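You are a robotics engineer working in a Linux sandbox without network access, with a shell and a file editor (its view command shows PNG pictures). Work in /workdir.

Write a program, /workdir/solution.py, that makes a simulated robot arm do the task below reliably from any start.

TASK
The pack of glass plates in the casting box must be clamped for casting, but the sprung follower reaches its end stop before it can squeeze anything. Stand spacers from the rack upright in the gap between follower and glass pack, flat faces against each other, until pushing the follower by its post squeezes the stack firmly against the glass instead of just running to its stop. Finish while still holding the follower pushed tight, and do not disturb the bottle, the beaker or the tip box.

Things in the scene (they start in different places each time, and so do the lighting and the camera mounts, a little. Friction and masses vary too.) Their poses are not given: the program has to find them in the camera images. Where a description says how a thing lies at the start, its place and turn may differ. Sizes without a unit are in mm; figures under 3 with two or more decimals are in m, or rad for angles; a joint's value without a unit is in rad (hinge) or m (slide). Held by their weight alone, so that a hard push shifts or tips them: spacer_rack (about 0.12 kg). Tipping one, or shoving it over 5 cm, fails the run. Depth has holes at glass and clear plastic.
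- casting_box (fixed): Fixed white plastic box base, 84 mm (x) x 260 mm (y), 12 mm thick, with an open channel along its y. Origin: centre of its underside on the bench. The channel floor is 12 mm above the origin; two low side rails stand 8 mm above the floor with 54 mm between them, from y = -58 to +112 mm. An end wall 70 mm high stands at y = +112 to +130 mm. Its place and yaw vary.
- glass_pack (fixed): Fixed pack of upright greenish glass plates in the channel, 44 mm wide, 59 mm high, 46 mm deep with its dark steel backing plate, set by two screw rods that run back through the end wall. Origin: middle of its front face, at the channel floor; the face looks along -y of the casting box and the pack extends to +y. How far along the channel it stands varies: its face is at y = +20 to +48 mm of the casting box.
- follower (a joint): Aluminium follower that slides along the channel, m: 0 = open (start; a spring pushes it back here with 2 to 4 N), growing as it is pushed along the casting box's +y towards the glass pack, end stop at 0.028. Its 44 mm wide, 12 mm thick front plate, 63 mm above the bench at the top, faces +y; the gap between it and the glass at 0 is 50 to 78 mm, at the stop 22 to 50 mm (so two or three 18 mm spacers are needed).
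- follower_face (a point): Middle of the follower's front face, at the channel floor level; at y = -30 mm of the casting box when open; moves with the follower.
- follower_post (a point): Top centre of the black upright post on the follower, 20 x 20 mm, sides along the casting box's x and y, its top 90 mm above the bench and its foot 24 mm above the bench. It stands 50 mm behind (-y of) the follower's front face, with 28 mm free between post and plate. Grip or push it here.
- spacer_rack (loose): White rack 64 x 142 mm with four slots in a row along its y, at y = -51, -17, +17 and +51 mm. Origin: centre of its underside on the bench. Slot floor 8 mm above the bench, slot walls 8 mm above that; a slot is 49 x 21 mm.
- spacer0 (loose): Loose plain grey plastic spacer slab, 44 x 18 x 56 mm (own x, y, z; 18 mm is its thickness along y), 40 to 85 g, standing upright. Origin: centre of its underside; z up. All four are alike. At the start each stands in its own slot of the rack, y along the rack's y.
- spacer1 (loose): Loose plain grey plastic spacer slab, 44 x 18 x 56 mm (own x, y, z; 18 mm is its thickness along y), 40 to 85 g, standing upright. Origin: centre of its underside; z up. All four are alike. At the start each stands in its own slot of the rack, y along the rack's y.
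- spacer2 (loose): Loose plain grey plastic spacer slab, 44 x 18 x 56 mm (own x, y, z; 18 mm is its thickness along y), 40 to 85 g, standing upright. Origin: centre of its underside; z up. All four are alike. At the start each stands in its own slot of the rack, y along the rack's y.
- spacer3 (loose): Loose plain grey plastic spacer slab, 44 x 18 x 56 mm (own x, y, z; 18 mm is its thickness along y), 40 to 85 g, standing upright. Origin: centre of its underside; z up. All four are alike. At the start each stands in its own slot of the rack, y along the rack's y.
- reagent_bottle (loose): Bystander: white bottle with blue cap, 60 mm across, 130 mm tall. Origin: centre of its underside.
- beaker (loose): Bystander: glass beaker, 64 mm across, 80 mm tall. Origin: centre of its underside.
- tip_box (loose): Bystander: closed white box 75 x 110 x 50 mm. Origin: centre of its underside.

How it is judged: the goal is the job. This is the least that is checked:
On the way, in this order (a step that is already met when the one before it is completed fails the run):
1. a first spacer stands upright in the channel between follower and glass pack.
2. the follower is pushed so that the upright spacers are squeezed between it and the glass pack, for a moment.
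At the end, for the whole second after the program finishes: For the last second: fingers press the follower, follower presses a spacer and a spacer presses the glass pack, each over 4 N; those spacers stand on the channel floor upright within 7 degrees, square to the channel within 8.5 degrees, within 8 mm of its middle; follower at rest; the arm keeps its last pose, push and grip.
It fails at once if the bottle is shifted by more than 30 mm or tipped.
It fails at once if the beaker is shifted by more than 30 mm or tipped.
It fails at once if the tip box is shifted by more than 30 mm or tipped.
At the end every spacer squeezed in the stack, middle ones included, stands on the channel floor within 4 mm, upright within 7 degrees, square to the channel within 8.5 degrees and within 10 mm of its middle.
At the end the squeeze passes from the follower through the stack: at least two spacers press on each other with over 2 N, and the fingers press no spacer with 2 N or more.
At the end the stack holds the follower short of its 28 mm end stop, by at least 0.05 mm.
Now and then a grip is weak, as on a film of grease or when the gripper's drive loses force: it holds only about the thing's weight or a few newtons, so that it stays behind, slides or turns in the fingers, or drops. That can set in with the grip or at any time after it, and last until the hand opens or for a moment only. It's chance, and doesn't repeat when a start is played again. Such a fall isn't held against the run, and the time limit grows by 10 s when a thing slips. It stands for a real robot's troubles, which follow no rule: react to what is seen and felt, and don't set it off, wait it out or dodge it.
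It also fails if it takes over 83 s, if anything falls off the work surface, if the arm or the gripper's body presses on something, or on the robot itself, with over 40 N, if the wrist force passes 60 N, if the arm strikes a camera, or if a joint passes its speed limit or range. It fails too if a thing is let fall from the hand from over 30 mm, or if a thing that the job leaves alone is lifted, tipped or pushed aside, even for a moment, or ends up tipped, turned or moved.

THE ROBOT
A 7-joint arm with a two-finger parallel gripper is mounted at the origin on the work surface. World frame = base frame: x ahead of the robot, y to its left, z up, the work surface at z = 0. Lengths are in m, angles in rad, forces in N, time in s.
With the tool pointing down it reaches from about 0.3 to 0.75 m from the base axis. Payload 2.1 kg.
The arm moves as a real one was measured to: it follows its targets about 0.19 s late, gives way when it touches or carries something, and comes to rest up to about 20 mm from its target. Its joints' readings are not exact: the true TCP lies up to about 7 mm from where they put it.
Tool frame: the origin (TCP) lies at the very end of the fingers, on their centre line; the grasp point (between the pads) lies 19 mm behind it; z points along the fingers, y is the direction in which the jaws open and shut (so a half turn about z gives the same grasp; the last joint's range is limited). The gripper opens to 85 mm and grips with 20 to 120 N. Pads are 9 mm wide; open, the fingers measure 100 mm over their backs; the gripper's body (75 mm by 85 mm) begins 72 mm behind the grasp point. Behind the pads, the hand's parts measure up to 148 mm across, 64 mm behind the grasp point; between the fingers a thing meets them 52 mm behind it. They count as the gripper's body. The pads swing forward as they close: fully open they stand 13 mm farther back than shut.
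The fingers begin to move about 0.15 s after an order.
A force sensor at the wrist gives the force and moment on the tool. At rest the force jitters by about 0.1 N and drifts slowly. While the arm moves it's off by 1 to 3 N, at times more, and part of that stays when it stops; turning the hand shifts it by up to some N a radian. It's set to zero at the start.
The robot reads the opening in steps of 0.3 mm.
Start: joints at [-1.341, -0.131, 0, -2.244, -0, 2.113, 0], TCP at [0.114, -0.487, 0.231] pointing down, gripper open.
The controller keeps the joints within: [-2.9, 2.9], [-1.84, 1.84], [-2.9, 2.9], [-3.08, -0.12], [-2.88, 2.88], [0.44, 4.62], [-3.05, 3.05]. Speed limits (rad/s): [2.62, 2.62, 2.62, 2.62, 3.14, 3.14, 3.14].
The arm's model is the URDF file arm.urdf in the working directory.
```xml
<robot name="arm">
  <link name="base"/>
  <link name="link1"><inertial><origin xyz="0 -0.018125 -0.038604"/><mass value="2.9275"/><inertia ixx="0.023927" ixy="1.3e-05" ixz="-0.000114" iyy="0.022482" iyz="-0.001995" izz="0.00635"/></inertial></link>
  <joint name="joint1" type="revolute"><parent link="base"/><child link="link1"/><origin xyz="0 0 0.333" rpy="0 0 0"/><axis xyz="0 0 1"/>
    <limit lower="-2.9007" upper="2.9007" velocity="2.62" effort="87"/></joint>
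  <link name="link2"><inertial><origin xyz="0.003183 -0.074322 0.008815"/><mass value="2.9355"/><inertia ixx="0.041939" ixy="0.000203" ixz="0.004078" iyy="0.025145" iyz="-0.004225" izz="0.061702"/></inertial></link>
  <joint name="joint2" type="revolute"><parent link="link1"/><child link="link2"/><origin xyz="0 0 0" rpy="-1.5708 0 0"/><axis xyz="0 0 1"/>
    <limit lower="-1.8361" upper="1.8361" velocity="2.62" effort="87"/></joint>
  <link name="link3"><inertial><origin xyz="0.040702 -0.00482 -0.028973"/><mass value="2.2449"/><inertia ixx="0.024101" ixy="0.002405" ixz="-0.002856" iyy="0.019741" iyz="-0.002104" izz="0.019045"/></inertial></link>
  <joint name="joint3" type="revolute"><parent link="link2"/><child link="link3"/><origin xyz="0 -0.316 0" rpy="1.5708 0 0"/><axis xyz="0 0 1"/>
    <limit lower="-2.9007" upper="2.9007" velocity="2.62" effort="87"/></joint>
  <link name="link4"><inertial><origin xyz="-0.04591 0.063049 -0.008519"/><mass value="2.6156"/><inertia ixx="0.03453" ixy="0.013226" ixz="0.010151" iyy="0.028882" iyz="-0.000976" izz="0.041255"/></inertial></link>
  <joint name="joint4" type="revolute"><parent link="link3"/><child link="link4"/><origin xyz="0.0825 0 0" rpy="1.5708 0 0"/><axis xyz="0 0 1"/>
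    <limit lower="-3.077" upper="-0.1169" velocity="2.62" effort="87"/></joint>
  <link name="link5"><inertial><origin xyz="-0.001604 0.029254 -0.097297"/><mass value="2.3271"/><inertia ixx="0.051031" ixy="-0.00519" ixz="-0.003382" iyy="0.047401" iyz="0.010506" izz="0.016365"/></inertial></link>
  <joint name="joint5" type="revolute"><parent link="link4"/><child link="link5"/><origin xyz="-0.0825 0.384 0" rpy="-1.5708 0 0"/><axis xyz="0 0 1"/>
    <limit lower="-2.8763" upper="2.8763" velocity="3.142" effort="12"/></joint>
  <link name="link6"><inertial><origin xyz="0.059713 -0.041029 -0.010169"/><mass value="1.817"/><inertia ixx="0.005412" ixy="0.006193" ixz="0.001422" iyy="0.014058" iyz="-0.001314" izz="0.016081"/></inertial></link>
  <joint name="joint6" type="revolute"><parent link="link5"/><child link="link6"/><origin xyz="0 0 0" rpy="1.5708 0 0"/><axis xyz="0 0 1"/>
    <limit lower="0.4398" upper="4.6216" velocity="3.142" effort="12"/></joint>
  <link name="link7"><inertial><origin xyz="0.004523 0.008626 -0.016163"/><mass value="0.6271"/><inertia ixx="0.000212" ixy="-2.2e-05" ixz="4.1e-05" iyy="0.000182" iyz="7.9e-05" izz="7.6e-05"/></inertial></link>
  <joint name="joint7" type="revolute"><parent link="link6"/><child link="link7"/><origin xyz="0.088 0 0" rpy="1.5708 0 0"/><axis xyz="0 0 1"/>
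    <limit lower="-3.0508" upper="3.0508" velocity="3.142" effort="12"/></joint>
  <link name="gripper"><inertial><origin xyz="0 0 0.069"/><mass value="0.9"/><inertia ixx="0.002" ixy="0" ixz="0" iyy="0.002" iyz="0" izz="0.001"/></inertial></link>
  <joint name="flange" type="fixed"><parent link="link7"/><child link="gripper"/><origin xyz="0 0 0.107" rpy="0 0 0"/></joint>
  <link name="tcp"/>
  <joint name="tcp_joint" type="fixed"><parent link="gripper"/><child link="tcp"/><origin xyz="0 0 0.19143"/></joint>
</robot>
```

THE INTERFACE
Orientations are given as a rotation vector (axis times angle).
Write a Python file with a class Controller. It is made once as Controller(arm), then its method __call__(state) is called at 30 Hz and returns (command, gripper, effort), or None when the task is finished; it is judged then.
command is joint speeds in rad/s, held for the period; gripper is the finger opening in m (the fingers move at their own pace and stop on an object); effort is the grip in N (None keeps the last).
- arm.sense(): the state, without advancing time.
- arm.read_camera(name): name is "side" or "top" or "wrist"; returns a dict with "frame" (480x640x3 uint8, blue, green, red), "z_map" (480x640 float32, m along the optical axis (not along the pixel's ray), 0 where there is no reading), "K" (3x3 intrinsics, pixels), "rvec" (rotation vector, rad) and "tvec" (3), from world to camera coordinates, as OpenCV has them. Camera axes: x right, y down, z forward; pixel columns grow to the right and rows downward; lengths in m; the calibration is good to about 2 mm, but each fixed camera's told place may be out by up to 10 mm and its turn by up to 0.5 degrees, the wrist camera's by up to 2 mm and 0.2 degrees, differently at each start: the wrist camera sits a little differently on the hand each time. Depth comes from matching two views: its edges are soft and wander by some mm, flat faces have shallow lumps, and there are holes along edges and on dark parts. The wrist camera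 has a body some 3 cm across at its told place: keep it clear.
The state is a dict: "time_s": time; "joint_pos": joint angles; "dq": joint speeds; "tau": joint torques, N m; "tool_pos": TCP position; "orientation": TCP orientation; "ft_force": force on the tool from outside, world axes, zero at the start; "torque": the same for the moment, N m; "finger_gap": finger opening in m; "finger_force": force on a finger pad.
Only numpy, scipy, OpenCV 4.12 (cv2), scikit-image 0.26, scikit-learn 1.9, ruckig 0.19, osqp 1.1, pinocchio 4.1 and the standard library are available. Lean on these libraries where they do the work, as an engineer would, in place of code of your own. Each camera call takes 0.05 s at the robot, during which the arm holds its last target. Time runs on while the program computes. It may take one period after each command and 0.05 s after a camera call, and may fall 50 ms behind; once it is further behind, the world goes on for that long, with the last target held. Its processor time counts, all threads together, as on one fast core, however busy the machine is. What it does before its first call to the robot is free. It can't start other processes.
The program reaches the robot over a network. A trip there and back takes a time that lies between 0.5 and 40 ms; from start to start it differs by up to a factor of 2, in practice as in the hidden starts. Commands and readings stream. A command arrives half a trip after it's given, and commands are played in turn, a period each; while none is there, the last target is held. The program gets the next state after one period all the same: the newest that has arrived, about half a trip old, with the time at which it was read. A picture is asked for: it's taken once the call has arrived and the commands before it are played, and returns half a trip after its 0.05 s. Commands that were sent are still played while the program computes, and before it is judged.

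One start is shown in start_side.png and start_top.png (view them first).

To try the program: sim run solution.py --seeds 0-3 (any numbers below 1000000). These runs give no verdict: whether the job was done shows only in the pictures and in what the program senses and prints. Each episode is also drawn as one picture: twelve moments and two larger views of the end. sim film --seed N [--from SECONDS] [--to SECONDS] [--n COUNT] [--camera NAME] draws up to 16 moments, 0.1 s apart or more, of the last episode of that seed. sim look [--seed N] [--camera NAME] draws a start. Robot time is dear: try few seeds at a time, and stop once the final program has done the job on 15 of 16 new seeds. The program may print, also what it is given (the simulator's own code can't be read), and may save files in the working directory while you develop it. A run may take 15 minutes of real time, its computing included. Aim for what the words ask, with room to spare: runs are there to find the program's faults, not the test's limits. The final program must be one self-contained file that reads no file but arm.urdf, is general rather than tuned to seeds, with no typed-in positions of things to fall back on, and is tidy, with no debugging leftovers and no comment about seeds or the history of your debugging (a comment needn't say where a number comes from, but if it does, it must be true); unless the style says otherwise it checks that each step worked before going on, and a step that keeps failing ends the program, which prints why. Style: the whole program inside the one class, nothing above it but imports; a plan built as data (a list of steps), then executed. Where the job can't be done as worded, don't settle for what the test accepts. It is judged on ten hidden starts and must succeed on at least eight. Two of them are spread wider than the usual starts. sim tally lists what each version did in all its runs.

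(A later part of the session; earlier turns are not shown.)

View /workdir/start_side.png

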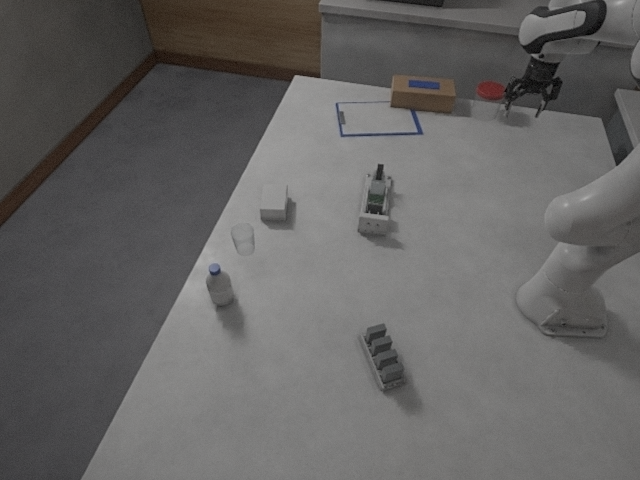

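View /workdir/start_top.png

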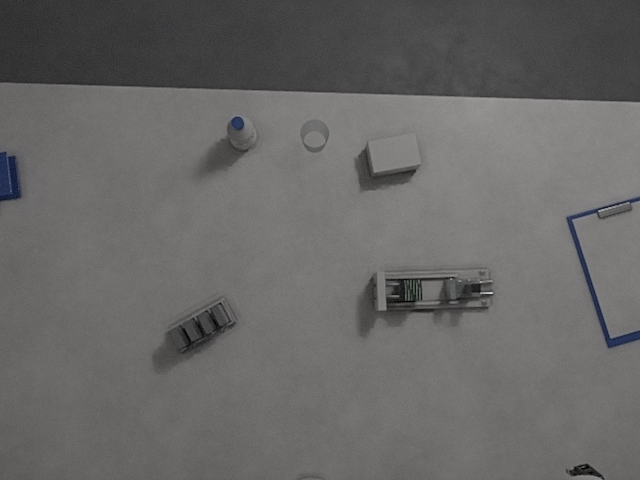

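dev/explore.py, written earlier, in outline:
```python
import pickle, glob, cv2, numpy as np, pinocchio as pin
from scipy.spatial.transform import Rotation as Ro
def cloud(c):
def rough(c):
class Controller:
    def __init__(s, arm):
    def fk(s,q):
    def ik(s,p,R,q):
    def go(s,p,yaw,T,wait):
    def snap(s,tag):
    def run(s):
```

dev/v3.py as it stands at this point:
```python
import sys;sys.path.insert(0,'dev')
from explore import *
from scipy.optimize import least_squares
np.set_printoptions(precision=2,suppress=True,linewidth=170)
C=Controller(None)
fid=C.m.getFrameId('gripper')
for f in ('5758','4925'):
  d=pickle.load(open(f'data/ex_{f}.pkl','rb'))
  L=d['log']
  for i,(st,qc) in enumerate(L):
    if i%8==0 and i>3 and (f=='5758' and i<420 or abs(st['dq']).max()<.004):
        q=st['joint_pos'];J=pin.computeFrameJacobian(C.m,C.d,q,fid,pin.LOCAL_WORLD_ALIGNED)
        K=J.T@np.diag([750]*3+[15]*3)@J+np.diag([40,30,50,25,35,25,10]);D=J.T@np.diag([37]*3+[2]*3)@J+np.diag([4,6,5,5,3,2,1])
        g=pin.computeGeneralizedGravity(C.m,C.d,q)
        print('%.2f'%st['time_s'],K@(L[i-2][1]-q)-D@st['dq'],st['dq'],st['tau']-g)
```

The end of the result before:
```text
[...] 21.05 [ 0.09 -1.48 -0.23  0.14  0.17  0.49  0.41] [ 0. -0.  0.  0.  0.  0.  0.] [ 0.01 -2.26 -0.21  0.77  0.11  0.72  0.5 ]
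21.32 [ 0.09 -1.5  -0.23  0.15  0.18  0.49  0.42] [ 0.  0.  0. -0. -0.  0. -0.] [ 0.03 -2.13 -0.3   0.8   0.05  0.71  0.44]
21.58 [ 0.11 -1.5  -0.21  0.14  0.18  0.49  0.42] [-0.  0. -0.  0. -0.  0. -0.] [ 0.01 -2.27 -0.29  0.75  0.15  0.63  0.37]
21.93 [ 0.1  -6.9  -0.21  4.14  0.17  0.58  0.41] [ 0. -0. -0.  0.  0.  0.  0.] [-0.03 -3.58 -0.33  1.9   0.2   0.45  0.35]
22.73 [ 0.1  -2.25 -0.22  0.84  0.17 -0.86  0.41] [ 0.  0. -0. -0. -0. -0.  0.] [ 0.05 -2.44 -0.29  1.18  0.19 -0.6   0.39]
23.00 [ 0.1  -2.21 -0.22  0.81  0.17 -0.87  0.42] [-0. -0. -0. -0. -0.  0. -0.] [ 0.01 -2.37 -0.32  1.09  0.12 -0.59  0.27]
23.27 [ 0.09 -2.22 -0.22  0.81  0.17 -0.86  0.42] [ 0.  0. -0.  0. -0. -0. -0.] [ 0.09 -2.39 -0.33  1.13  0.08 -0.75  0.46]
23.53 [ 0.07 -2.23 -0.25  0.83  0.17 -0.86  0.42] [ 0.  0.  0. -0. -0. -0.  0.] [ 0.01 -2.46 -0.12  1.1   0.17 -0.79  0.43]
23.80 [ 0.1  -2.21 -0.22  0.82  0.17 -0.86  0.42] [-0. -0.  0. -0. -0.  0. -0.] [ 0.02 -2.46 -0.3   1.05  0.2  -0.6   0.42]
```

```bash
cd /workdir; cat > dev/v4.py <<'E'
import sys;sys.path.insert(0,'dev')
from explore import *
from scipy.optimize import least_squares
from scipy.signal import lfilter
np.set_printoptions(precision=3,suppress=True,linewidth=170)
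C=Controller(None)
fid=C.m.getFrameId('gripper')
for f in ('5758','4925'):
  d=pickle.load(open(f'data/ex_{f}.pkl','rb'))
  L=d['log'][1:]
  t=np.array([s['time_s'] for s,_ in L]);Q=np.array([s['joint_pos'] for s,_ in L]);V=np.array([s['dq'] for s,_ in L]);QC=np.array([c for _,c in L])
  TA=np.array([s['tau']-pin.computeGeneralizedGravity(C.m,C.d,s['joint_pos']) for s,_ in L])
  J=np.array([pin.computeFrameJacobian(C.m,C.d,q,fid,pin.LOCAL_WORLD_ALIGNED).copy() for q in Q])
  tt=np.arange(0,t[-1],.002)
  def res(x):
    qc=np.array([np.interp(tt-x[0],t+DT,QC[:,j]) for j in range(7)]).T
    a=np.exp(-.002/abs(x[1]));qc=lfilter([1-a],[1,-a],qc-qc[0],axis=0)+qc[0]
    qc=np.array([np.interp(t,tt,qc[:,j]) for j in range(7)]).T
    K=x[2]*(np.einsum('nij,i,nik->njk',J,np.array([750]*3+[15]*3),J))+x[4]*np.diag([40,30,50,25,35,25,10]);D=x[3]*np.einsum('nij,i,nik->njk',J,np.array([37]*3+[2]*3),J)+x[5]*np.diag([4,6,5,5,3,2,1])
    r=np.einsum('njk,nk->nj',K,qc-Q)-np.einsum('njk,nk->nj',D,V)-TA
    return (r-r.mean(0)).ravel()
  r=least_squares(res,[.05,.03,1,1,1,1],loss='soft_l1',f_scale=.3);print(r.x,res(r.x).reshape(-1,7).std(0))
  A=np.gradient(V,t,axis=0)
  F=np.array([s['tau']-pin.rnea(C.m,C.d,s['joint_pos'],s['dq'],a) for (s,_),a in zip(L,A)])
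  for j in range(7):
    print(j,[ (np.round(np.median(F[k,j]),2),int(k.sum())) if k.any() else None for k in ((V[:,j]<-.15),(V[:,j]<-.01)&(V[:,j]>-.15),(V[:,j]>.01)&(V[:,j]<.15),V[:,j]>.15)])
E
python3 dev/v4.py | sed 's/np.float64//g'
```

```text
[0.051 0.099 0.471 0.511 1.171 0.972] [0.325 0.241 0.264 0.179 0.147 0.094 0.263]
0 [((-0.11), 34), ((-0.89), 6), ((0.57), 18), ((0.28), 83)]
1 [((-3.8), 13), ((-3.8), 117), ((-1.3), 85), ((-1.24), 75)]
2 [None, ((0.87), 39), ((0.62), 41), None]
3 [((0.22), 6), ((0.22), 76), ((1.92), 109), ((1.95), 53)]
4 [None, None, None, None]
5 [((-0.79), 11), ((-0.77), 139), ((0.63), 63), ((0.74), 37)]
6 [((-0.53), 98), ((-0.55), 19), ((0.54), 16), ((0.54), 83)]
[0.045 0.1   0.493 0.481 1.151 0.978] [0.278 0.213 0.18  0.162 0.132 0.092 0.266]
0 [((-0.66), 34), ((-1.06), 4), ((0.5), 14), ((0.08), 87)]
1 [((-3.58), 30), ((-3.51), 106), ((-1.02), 104), ((-1.1), 53)]
2 [None, ((0.0), 48), ((0.46), 65), None]
3 [((0.15), 5), ((0.17), 82), ((1.86), 115), ((1.85), 14)]
4 [None, None, None, None]
5 [((-0.76), 20), ((-0.77), 136), ((0.62), 88), ((0.73), 42)]
6 [((-0.52), 98), ((-0.53), 17), ((0.55), 11), ((0.59), 82)]
```

```bash
cd /workdir; python3 - <<'E'
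s=open('dev/v4.py').read()
s=s.replace("x[2]*(np.einsum('nij,i,nik->njk',J,np.array([750]*3+[15]*3),J))+x[4]*np.diag([40,30,50,25,35,25,10])","np.einsum('nij,i,nik->njk',J,np.repeat(x[2:4],3),J)+np.diag(x[6:13])")
s=s.replace("x[3]*np.einsum('nij,i,nik->njk',J,np.array([37]*3+[2]*3),J)+x[5]*np.diag([4,6,5,5,3,2,1])","np.einsum('nij,i,nik->njk',J,np.repeat(x[4:6],3),J)+np.diag(x[13:20])")
s=s.replace("[.05,.03,1,1,1,1]","[.05,.03,400,15,37,2,40,30,50,25,35,25,10,4,6,5,5,3,2,1],x_scale='jac'")
s=s[:s.index("  A=np.grad")]
open('dev/v5.py','w').write(s)
E
python3 dev/v5.py
```

```text
[  0.1     0.009 383.591  14.174  35.722   2.013  38.87   31.739  50.81   25.423 329.142  25.916   9.694   5.265   6.208   7.802   5.798  13.078   2.327   0.998] [0.16  0.135 0.145 0.084 0.079 0.062 0.162]
[  0.079   0.025 397.806  13.16   35.236   1.838  36.639  31.433  54.186  24.961 336.144  26.177  10.235   4.97    6.603   8.526   5.704  10.485   2.328   1.053] [0.116 0.103 0.107 0.072 0.075 0.058 0.167]
```

```bash
cd /workdir; cat > dev/armsim.py <<'E'
import numpy as np, pinocchio as pin
from scipy.spatial.transform import Rotation as Ro
DT=1/30
class Sim:
    def __init__(s,seed,q0):
        r=np.random.default_rng(seed);s.r=r
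        s.m=pin.buildModelFromUrdf('arm.urdf');s.d=s.m.createData();s.f=s.m.getFrameId('gripper');s.tcp=s.m.getFrameId('tcp')
        s.q=q0.copy();s.v=np.zeros(7);s.t=0;s.h=[(0,q0.copy())];s.fr=np.array([.75,1.25,.8,.85,.35,.7,.54])*r.uniform(.8,1.2,7)
        s.delay=r.uniform(.08,.125);s.F=np.array([0,0,r.uniform(1.5,3.5)]);s.lam=np.zeros(7)
    def step(s,v):
        s.h.append((s.t+DT,s.h[-1][1]+v*DT));s.h=s.h[-10:];n=8;h=DT/n
        ts=[a for a,_ in s.h];qs=np.array([b for _,b in s.h])
        J=pin.computeFrameJacobian(s.m,s.d,s.q,s.f,pin.LOCAL_WORLD_ALIGNED)
        K=J.T@np.diag([400]*3+[15]*3)@J+np.diag([40,30,50,25,35,25,10]);D=J.T@np.diag([37]*3+[2]*3)@J+np.diag([4,6,5,5,3,2,1])
        M=pin.crba(s.m,s.d,s.q);M=np.triu(M)+np.triu(M,1).T+.1*np.eye(7);A=np.linalg.inv(M+h*D)
        c=pin.nonLinearEffects(s.m,s.d,s.q,s.v)-pin.computeGeneralizedGravity(s.m,s.d,s.q)
        for i in range(n):
            s.t+=h;qc=np.array([np.interp(s.t-s.delay,ts,qs[:,j]) for j in range(7)])
            v=A@(M@s.v+h*(K@(qc-s.q)+J[:3].T@s.F-c+s.lam))
            for _ in range(6):
                for j in range(7):
                    l=min(s.fr[j],max(-s.fr[j],s.lam[j]-v[j]/(h*A[j,j])));v+=h*A[:,j]*(l-s.lam[j]);s.lam[j]=l
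            s.v=v;s.q=s.q+h*v
    def state(s):
        pin.framesForwardKinematics(s.m,s.d,s.q);T=s.d.oMf[s.tcp]
        return dict(time_s=s.t,joint_pos=s.q.copy(),dq=s.v+s.r.normal(0,7e-4,7),tool_pos=T.translation.copy(),orientation=pin.log3(T.rotation))
if __name__=='__main__':
    import pickle
    np.set_printoptions(precision=1,suppress=True,linewidth=170)
    L=pickle.load(open('data/ex_5758.pkl','rb'))['log'];S=Sim(0,L[0][0]['joint_pos'])
    for i,(st,qc) in enumerate(L[:330]):
        if i%12==0:print(i,(st['joint_pos']-qc)*1e3,(S.q-qc)*1e3)
        S.step((qc-S.h[-1][1])/DT)
E
python3 dev/armsim.py
cat > dev/v6.py <<'E'
import sys;sys.path.insert(0,'dev')
from explore import *
np.set_printoptions(precision=1,suppress=True,linewidth=170)
import glob
def fingers(c,st):
    P,ok=cloud(c);R=Ro.from_rotvec(st['orientation']).as_matrix();T=(P[ok]-st['tool_pos'])@R
    k=(T[:,2]>-.045)&(T[:,2]<-.015)&(abs(T[:,0])<.02)&(abs(T[:,1])<.065)
    a,b=T[k&(T[:,1]>0)],T[k&(T[:,1]<0)]
    print('fing',len(a),len(b),(np.median(a,0)+np.median(b,0))*500,(np.percentile(a,15,axis=0)+np.percentile(b,[15,85],axis=0)[[0,1,0],[0,1,2]])*500)
for i in range(4):
    d=pickle.load(open(f'data/start_{i}.pkl','rb'));fingers(d['wrist'],d['st'])
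for f in ('5758','4925'):
  d=pickle.load(open(f'data/ex_{f}.pkl','rb'))
  for c in d['pics'][:8]:
    P,ok=cloud(c)
    t=P[::4,::4][(ok&(abs(P[...,2])<.02))[::4,::4]]
    for lim in (.006,.003,.002,.002):
        a=np.linalg.lstsq(np.c_[t[:,:2],np.ones(len(t))],t[:,2],rcond=None)[0]
        r=t[:,:2]@a[:2]+a[2]-t[:,2];t=t[abs(r)<lim]
    x,y,an=d['o'][c['tag'][0]];z0=a@[x,y,1]
    print(c['tag'],'tilt mrad',a[:2]*1e3,'z %.1f sd %.2f'%(z0*1e3,r.std()*1e3));fingers(c,c['st'])
    R=Ro.from_rotvec([a[1],-a[0],0]).as_matrix()@Ro.from_euler('z',an).as_matrix()
    Q=(P-[x,y,z0])@R
    m=cv2.morphologyEx((ok&(Q[...,2]>.058)&(Q[...,2]<.097)&(abs(Q[...,0])<.06)).astype('u1'),cv2.MORPH_CLOSE,np.ones((3,3)))
    n,l,s,_=cv2.connectedComponentsWithStats(m);out=[]
    for i in range(1,n):
        if s[i,4]<700:continue
        p=Q[(l==i)&ok];top=np.median(p[:,2]);p=p[abs(p[:,2]-top)<.003]
        w,V=np.linalg.eigh(np.cov(p[:,:2].T));out.append(np.r_[p.mean(0)*1e3,np.sqrt(12*w)*1e3,np.degrees(np.arctan(V[1,1]/V[0,1]))])
    print(np.array(sorted(out,key=lambda o:o[1])))
E
python3 dev/v6.py
```

```text
0 [-0. -0. -0. -0.  0. -0. -0.] [-0. -0. -0. -0.  0. -0. -0.]
12 [-46.4 -27.4  -0.  -27.7  -0.   -0.2 -80.7] [-46.9 -27.5  -0.  -23.1   0.   -0.3 -80.7]
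24 [-145.6 -104.7   -0.  -107.8    0.     2.  -258.1] [-146.5 -117.8   -0.  -103.3    0.    -1.3 -263.9]
36 [-185.5 -135.7    0.5 -141.7    0.     7.1 -333.8] [-184.1 -146.3   -0.  -134.8    0.    -2.8 -334.8]
48 [-136.6 -104.8    3.5 -115.1    0.     8.5 -256.3] [-133.3 -113.1    0.8 -106.2    0.    -4.1 -253.1]
60 [-38.5 -42.5   3.7 -54.2   0.    8.  -93.1] [-36.1 -50.9   1.6 -46.5   0.   -4.5 -87.8]
72 [ -2.9 -12.7   3.4 -21.8   0.    8.  -23.2] [ -1.3 -22.7   1.6 -16.5   0.   -4.6 -21.8]
84 [ -2.9 -12.5   2.4 -20.1   0.    8.  -22. ] [ -1.3 -22.6   1.6 -15.3   0.   -4.6 -21.8]
96 [ -2.8 -12.5   2.4 -20.1   0.    7.9 -22. ] [ -1.3 -22.7   1.6 -15.3   0.   -4.6 -21.8]
108 [ -2.9 -49.6   2.4   9.4   0.  -61.7 -21.9] [ -1.3 -60.7   1.6  14.2   0.  -76.3 -21.8]
120 [ -2.8  -6.8   2.4  18.6   0.  -31.9 -21.9] [ -1.3 -22.8   1.6  14.8   0.  -43.9 -21.8]
132 [ -2.9  12.8   2.4  15.6   0.  -10.7 -21.9] [ -1.3  -3.    1.6  10.1   0.  -23.9 -21.8]
144 [ -2.9  12.8   2.4  15.6   0.  -10.3 -21.9] [ -1.3  -3.    1.6  10.1   0.  -23.9 -21.8]
156 [ -2.9  28.2   2.4   6.4   0.   14.2 -21.9] [ -1.3  12.3   1.6   1.    0.    0.7 -21.8]
168 [ -3.   37.6   2.4  -5.8   0.   57.9 -21.9] [ -1.4  20.5   1.6  -8.7   0.   46.  -21.8]
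180 [-142.8   25.9    2.4   15.9    0.    31.   -99.8] [-143.5    9.     1.6   14.5    0.    17.8 -101.8]
192 [-322.5   73.9    7.9   67.5    0.    27.2 -192.4] [-320.2   57.4    1.6   65.8    2.6   15.3 -196.1]
204 [-183.8   78.3   17.2   81.     0.    18.4 -104.5] [-172.1   58.     3.2   71.5    2.6   11.5 -100.9]
216 [-3.8 35.5 16.6 33.8  0.  17.9 -9.3] [ 6.4 14.3  4.5 24.1  2.6 11.3 -7.2]
228 [-1.9 30.5  1.2 26.4  0.  17.9 -9.2] [ 1.9  9.5 -0.1 17.5  2.6 11.3 -7.2]
240 [-2.  30.5  1.2 26.4  0.  17.9 -9.2] [ 1.9  9.5 -0.1 17.5  2.6 11.3 -7.2]
252 [ -2.    3.    1.2  42.3   0.  -26.9  -9.2] [  1.9 -18.   -0.1  33.6   2.6 -33.5  -7.2]
264 [ -1.9 -26.3   1.2  28.6   0.  -60.3  -9.2] [  1.9 -45.4  -0.1  23.7   2.6 -72.7  -7.2]
276 [ -2.   11.7   1.2  14.    0.  -13.2  -9.2] [  1.9  -5.1  -0.1   8.5   2.6 -24.1  -7.2]
288 [ -1.9  11.7   1.2  14.    0.  -12.2  -9.2] [  1.9  -5.1  -0.1   8.5   2.6 -24.1  -7.2]
300 [-2.  15.9  1.2 11.7  0.  -5.6 -9.2] [  1.9  -0.9  -0.1   6.3   2.6 -17.6  -7.2]
312 [ -2.   54.3   1.2 -11.8   0.   70.7  -9.2] [  1.9  37.   -0.1 -14.2   2.6  59.4  -7.2]
324 [-1.9 10.7  1.2 -1.6  0.  31.9 44.9] [ 1.9 -6.6 -0.1 -2.1  2.6 19.  46.9]
fing 1246 1387 [ -3.3   0.7 -35.3] [ -6.4   0.6 -42.6]
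fing 1244 1414 [ -2.6  -0.9 -35.2] [ -5.7  -1.2 -42.6]
fing 1168 1333 [ -4.2  -0.7 -35. ] [ -7.2  -0.9 -42.6]
fing 1155 1381 [ -2.9  -1.2 -35.2] [ -6.   -1.4 -42.5]
('box', -1, 0.17) tilt mrad [  3.6 -13.7] z 2.2 sd 0.73
fing 1209 1436 [ -2.9  -1.3 -35.3] [ -6.   -1.4 -42.7]
[[ -3.2 -93.1  88.5  18.8  21.7  85.4]
 [ -3.3 -51.4  62.8  12.   43.    0.8]
 [ -5.   66.9  63.1   9.7  42.2   0.6]
 [ -5.  103.9  70.   17.2  81.3   0.7]]
('box', -1, 0.11) tilt mrad [  3.6 -13.7] z 2.1 sd 0.68
fing 1196 1428 [ -3.   -1.3 -35.4] [ -6.1  -1.4 -42.6]
[[ -2.7 -86.5  72.2   7.9  19.7  -4.6]
 [ -3.9 -50.3  62.7  12.1  42.7   0.9]
 [ -5.3  67.8  63.1   9.3  42.6   1.2]
 [ -5.6 104.9  70.   17.4  81.6   0.7]]
('rack', -1, 0.17) tilt mrad [12.  -1.7] z 2.0 sd 0.71
fing 1219 1406 [ -3.1  -1.3 -35.5] [ -6.1  -1.5 -42.7]
[[  1.1 -60.7  63.8  18.   41.6   0.7]
 [  0.7 -26.2  63.8  17.3  41.3  -0.3]
 [  0.9   7.3  64.   17.4  41.6  -0.8]
 [  1.2  40.9  64.   16.9  42.5  -0.9]]
('rack', -1, 0.11) tilt mrad [12.  -1.9] z 2.0 sd 0.70
fing 1218 1410 [ -3.   -1.3 -35.6] [ -6.1  -1.5 -42.7]
[[  0.8 -60.4  63.8  17.6  42.   -1. ]
 [ -0.1 -26.   63.8  17.7  42.2  -0.4]
 [  0.2   7.3  64.   17.7  42.8  -1. ]
 [  0.2  41.1  64.   17.2  42.4  -1. ]]
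('rack', 1, 0.17) tilt mrad [19.2  0.7] z 2.1 sd 0.71
fing 1162 1449 [ -3.   -1.2 -35.5] [ -6.1  -1.4 -42.6]
[[ -0.4 -60.   64.   16.7  41.6  -0.1]
 [ -0.9 -25.6  63.8  16.8  42.3   0.3]
 [ -0.6   7.6  64.   17.5  42.4  -1.3]
 [ -0.5  41.9  63.9  17.2  42.5  -0.6]]
('rack', 1, 0.11) tilt mrad [19.3  0.5] z 2.1 sd 0.69
fing 1184 1400 [ -3.   -1.3 -35.5] [ -6.2  -1.4 -42.7]
[[ -1.2 -59.8  64.   16.9  42.4  -0.3]
 [ -2.1 -25.4  63.9  17.1  42.3  -0. ]
 [ -1.8   7.8  64.   17.9  42.1  -0.5]
 [ -1.3  41.7  63.9  17.3  42.9  -0.5]]
('box', 1, 0.17) tilt mrad [ 11.5 -14.6] z 2.2 sd 0.73
fing 1205 1370 [ -3.1  -1.4 -35.3] [ -6.   -1.4 -42.5]
[[ -4.4 -93.6  89.9  17.8  18.5  64.5]
 [ -5.2 -50.2  62.9  11.6  42.3   0.6]
 [ -6.3 105.2  69.8  17.4  80.3   0.4]]
('box', 1, 0.11) tilt mrad [ 11.4 -14.8] z 2.2 sd 0.69
fing 1233 1380 [ -3.   -1.3 -35.2] [ -6.2  -1.4 -42.6]
[[ -5.  -92.9  89.9  18.   18.9 -47.2]
 [ -5.8 -49.5  62.9  11.4  42.6   1.3]
 [-10.2  98.9  63.1   2.3  78.7   0.7]]
('box', -1, 0.17) tilt mrad [13.  -3.1] z 1.7 sd 0.73
fing 1265 1369 [ -3.3   0.6 -35.3] [ -6.4   0.5 -42.6]
[[  12.8 -105.7   85.    21.5   24.4  -87. ]
 [  11.4  -66.5   62.8   12.    40.7    2.4]
 [   7.4   50.2   63.1   10.    42.4    1.9]
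 [   6.5   89.1   70.1   16.8   81.1    2.2]]
('box', -1, 0.11) tilt mrad [13.  -2.7] z 1.6 sd 0.69
fing 1260 1410 [ -3.3   0.6 -35.3] [ -6.4   0.5 -42.6]
[[ 11.1 -65.8  62.8  12.5  41.8   1.6]
 [  7.3  50.8  63.1  10.   42.3   1.9]
 [  5.9  89.6  70.1  17.2  82.    1.9]]
('rack', -1, 0.17) tilt mrad [  7.5 -12.7] z 1.8 sd 0.72
fing 1234 1385 [ -3.3   0.6 -35.3] [ -6.4   0.5 -42.6]
[[ 13.1 -73.5  63.9  17.8  41.3   3.4]
 [ 11.1 -40.5  63.9  17.8  41.4   3.1]
 [  8.1  -6.6  64.   17.5  42.4   3. ]
 [  6.1  27.2  64.   17.1  42.3   3.4]]
('rack', -1, 0.11) tilt mrad [  7.4 -13.1] z 1.7 sd 0.69
fing 1271 1418 [ -3.3   0.7 -35.3] [ -6.4   0.6 -42.6]
[[ 12.3 -72.7  63.8  18.   42.3   3.6]
 [ 10.5 -39.6  63.8  18.1  41.9   2.9]
 [  7.7  -5.8  64.   17.8  42.6   4.6]
 [  5.9  28.   64.   17.4  42.    4.1]]
('rack', 1, 0.17) tilt mrad [ 11.  -10.8] z 1.7 sd 0.71
fing 1232 1402 [ -3.2   0.7 -35.2] [ -6.4   0.5 -42.6]
[[ 14.5 -72.9  64.   16.5  42.1   4. ]
 [ 12.5 -40.1  63.9  17.   42.4   3.7]
 [  9.7  -6.5  64.   17.3  41.8   2.8]
 [  7.9  27.5  63.9  18.   41.8   3.3]]
('rack', 1, 0.11) tilt mrad [ 11.  -10.9] z 1.7 sd 0.68
fing 1241 1402 [ -3.2   0.7 -35.2] [ -6.5   0.6 -42.6]
[[ 14.  -72.2  64.   16.8  42.3   3.7]
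 [ 12.  -39.5  63.9  17.3  42.7   3.8]
 [  9.7  -5.9  64.   17.7  42.5   4.1]
 [  7.6  28.2  63.9  17.7  42.4   3.3]]
('box', 1, 0.17) tilt mrad [15.9  0.2] z 1.6 sd 0.72
fing 1268 1414 [ -3.3   0.6 -35.3] [ -6.3   0.5 -42.6]
[[  14.7 -108.5   89.9   18.    19.3   83.4]
 [  13.2  -65.2   63.1   10.7   42.3    1.7]
 [   8.4   89.9   69.9   17.5   81.7    1.7]]
('box', 1, 0.11) tilt mrad [15.9  0.2] z 1.6 sd 0.69
fing 1294 1409 [ -3.3   0.7 -35.6] [ -6.5   0.6 -42.8]
[[  13.8 -108.3   89.9   18.2   18.9   74.9]
 [  12.3  -64.8   63.1   11.1   42.1    2.4]
 [   7.    89.2   69.8   16.4   82.8    1.7]]
```

```bash
cd /workdir; cat > dev/tune.py <<'E'
import sys;sys.path.insert(0,'dev')
from armsim import *
from explore import Controller
from multiprocessing import Pool
import itertools
np.set_printoptions(precision=2,suppress=True,linewidth=170)
FR=np.array([.7,1.25,.7,.85,.3,.7,.54])
def trial(par):
  fk,lam,v0,ki,kp=par;out=[]
  for seed in range(4):
    C=Controller(None);fid=C.m.getFrameId('gripper')
    Rf=lambda y:Ro.from_euler('z',y).as_matrix()@np.diag([1,-1,-1.])
    x=np.array([.5,-.25,.135,-1.3]);q=C.ik(x[:3],Rf(x[3]),np.array([-.4,.2,0,-2.2,0,2.4,1.]));S=Sim(seed,q)
    H=[q]*6;qc=q.copy();I=np.zeros(7);row=[]
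    for goal,T in (([.55,.25,.135,-1.8],1.8),([.56,.29,.04,-1.8],1.3),([.56,.29,.135,-1.8],.8),([.5,-.25,.135,-1.3],1.8),([.502,-.252,.135,-1.3],.4),([.502,-.252,.045,-1.3],1.5),([.502,-.248,.045,-1.3],.4)):
        goal=np.array(goal);n=int(T*30);x0=x;E=[]
        for i in range(1,n+25):
            t=min(1,i/n);x=x0+(goal-x0)*(10*t**3-15*t**4+6*t**5);q=C.ik(x[:3],Rf(x[3]),H[-1]);H.append(q);st=S.state()
            v=(H[-1]-H[-2])*30;a=(H[-1]-2*H[-2]+H[-3])*900;e=H[-5]-st['joint_pos']
            J=pin.computeFrameJacobian(C.m,C.d,q,fid,pin.LOCAL_WORLD_ALIGNED)
            K=J.T@np.diag([400]*3+[15]*3)@J+np.diag([40,30,50,25,35,25,10]);D=J.T@np.diag([37]*3+[2]*3)@J+np.diag([4,6,5,5,3,2,1])
            M=pin.crba(C.m,C.d,q);M=np.triu(M)+np.triu(M,1).T
            w=1/(1+(abs(H[-5]-H[-6]).max()*30/.25)**2)
            I+=w*ki*DT*K@e
            tau=D@v+M@a+fk*FR*np.clip((v+w*lam*e)/v0,-1,1)+I+w*kp*K@e
            qn=q+np.linalg.solve(K,tau);S.step(qn*30-qc*30);qc=qn
            E.append([np.linalg.norm((st['tool_pos']-C.fk(H[-5]).translation)[:2])*1e3,np.linalg.norm(st['tool_pos']-goal[:3])*1e3,np.linalg.norm(pin.log3(pin.exp3(st['orientation'])@Rf(goal[3]).T))*1e3])
        E=np.array(E);row.append([E[n//2:n,0].max(),E[n+6,1],E[n+12,1],E[n+20:,1].max(),E[n+12,2],E[n+20:,2].max()])
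    out.append(row)
  return np.array(out)
if __name__=='__main__':
  P=list(itertools.product((.7,.95),(0,3,8),(.02,),(1.5,3),(0,.6)))
  with Pool(4) as p:R=p.map(trial,P)
  for a,r in zip(P,R):print(a,'descent %.1f'%r[:,5,0].max(),r[:,1:,1:].mean((0,1)),r[:,1:,1:].max((0,1)))
E
OMP_NUM_THREADS=1 python3 dev/tune.py
```

```text
(0.7, 0, 0.02, 1.5, 0) descent 5.4 [2.89 2.87 2.63 8.31 7.93] [ 4.97  4.87  3.98 16.81 16.83]
(0.7, 0, 0.02, 1.5, 0.6) descent 2.0 [2.   1.85 1.65 5.91 5.79] [ 3.95  3.65  2.74 13.08 13.36]
(0.7, 0, 0.02, 3, 0) descent 3.9 [2.35 2.25 1.87 6.35 5.33] [ 4.62  4.58  4.49 12.46 10.28]
(0.7, 0, 0.02, 3, 0.6) descent 0.8 [1.96 1.76 1.35 4.86 4.64] [ 4.    3.24  3.   12.26 11.39]
(0.7, 3, 0.02, 1.5, 0) descent 2.6 [2.23 2.06 1.79 4.3  4.4 ] [ 3.8   3.29  3.36 11.21 10.67]
(0.7, 3, 0.02, 1.5, 0.6) descent 1.5 [1.58 1.3  1.19 3.6  3.5 ] [2.75 2.46 2.01 9.19 6.92]
(0.7, 3, 0.02, 3, 0) descent 1.3 [2.   1.64 1.17 3.75 3.4 ] [4.19 3.09 2.16 9.7  7.55]
(0.7, 3, 0.02, 3, 0.6) descent 2.0 [1.6  1.3  0.92 3.5  2.91] [3.13 3.28 1.51 7.84 6.52]
(0.7, 8, 0.02, 1.5, 0) descent 1.6 [1.8  1.48 1.15 3.1  2.61] [3.31 2.72 1.97 7.24 8.23]
(0.7, 8, 0.02, 1.5, 0.6) descent 1.4 [1.32 0.99 0.8  3.03 2.5 ] [2.36 1.97 1.59 7.79 6.33]
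(0.7, 8, 0.02, 3, 0) descent 1.1 [1.84 1.24 0.84 1.8  2.52] [3.39 2.33 1.78 5.1  6.85]
(0.7, 8, 0.02, 3, 0.6) descent 1.3 [1.29 0.85 0.57 2.94 2.2 ] [2.77 3.56 1.43 6.81 6.47]
(0.95, 0, 0.02, 1.5, 0) descent 6.4 [3.1  3.02 2.78 7.22 7.32] [ 5.77  5.77  5.44 13.21 13.21]
(0.95, 0, 0.02, 1.5, 0.6) descent 2.9 [2.22 2.16 2.05 6.11 6.06] [4.46 4.46 4.45 9.81 9.05]
(0.95, 0, 0.02, 3, 0) descent 5.1 [3.37 3.16 2.39 8.55 6.63] [ 7.24  7.    5.48 15.15 13.48]
(0.95, 0, 0.02, 3, 0.6) descent 2.1 [2.44 2.25 1.65 6.22 5.27] [ 5.01  4.59  3.46 11.38  8.97]
(0.95, 3, 0.02, 1.5, 0) descent 1.9 [1.83 1.62 1.5  3.1  2.92] [ 3.2   2.95  2.92 11.48  8.18]
(0.95, 3, 0.02, 1.5, 0.6) descent 1.5 [1.46 1.48 1.19 2.58 2.53] [2.47 3.87 2.   6.46 6.44]
(0.95, 3, 0.02, 3, 0) descent 2.6 [2.29 1.67 1.3  2.95 2.95] [ 5.11  2.96  3.09 10.02  6.31]
(0.95, 3, 0.02, 3, 0.6) descent 2.7 [1.57 1.44 1.03 2.92 2.7 ] [2.8  5.34 3.61 6.43 6.61]
(0.95, 8, 0.02, 1.5, 0) descent 2.5 [1.2  1.07 0.86 1.79 1.54] [2.66 2.28 1.72 3.95 3.22]
(0.95, 8, 0.02, 1.5, 0.6) descent 1.4 [0.98 1.03 0.86 1.64 1.72] [2.14 3.82 2.83 3.67 5.34]
(0.95, 8, 0.02, 3, 0) descent 2.1 [1.47 1.22 0.77 2.25 1.88] [3.44 3.49 1.9  4.94 5.4 ]
(0.95, 8, 0.02, 3, 0.6) descent 0.7 [1.21 1.16 0.91 2.02 1.75] [2.81 5.27 3.71 5.49 5.33]
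```

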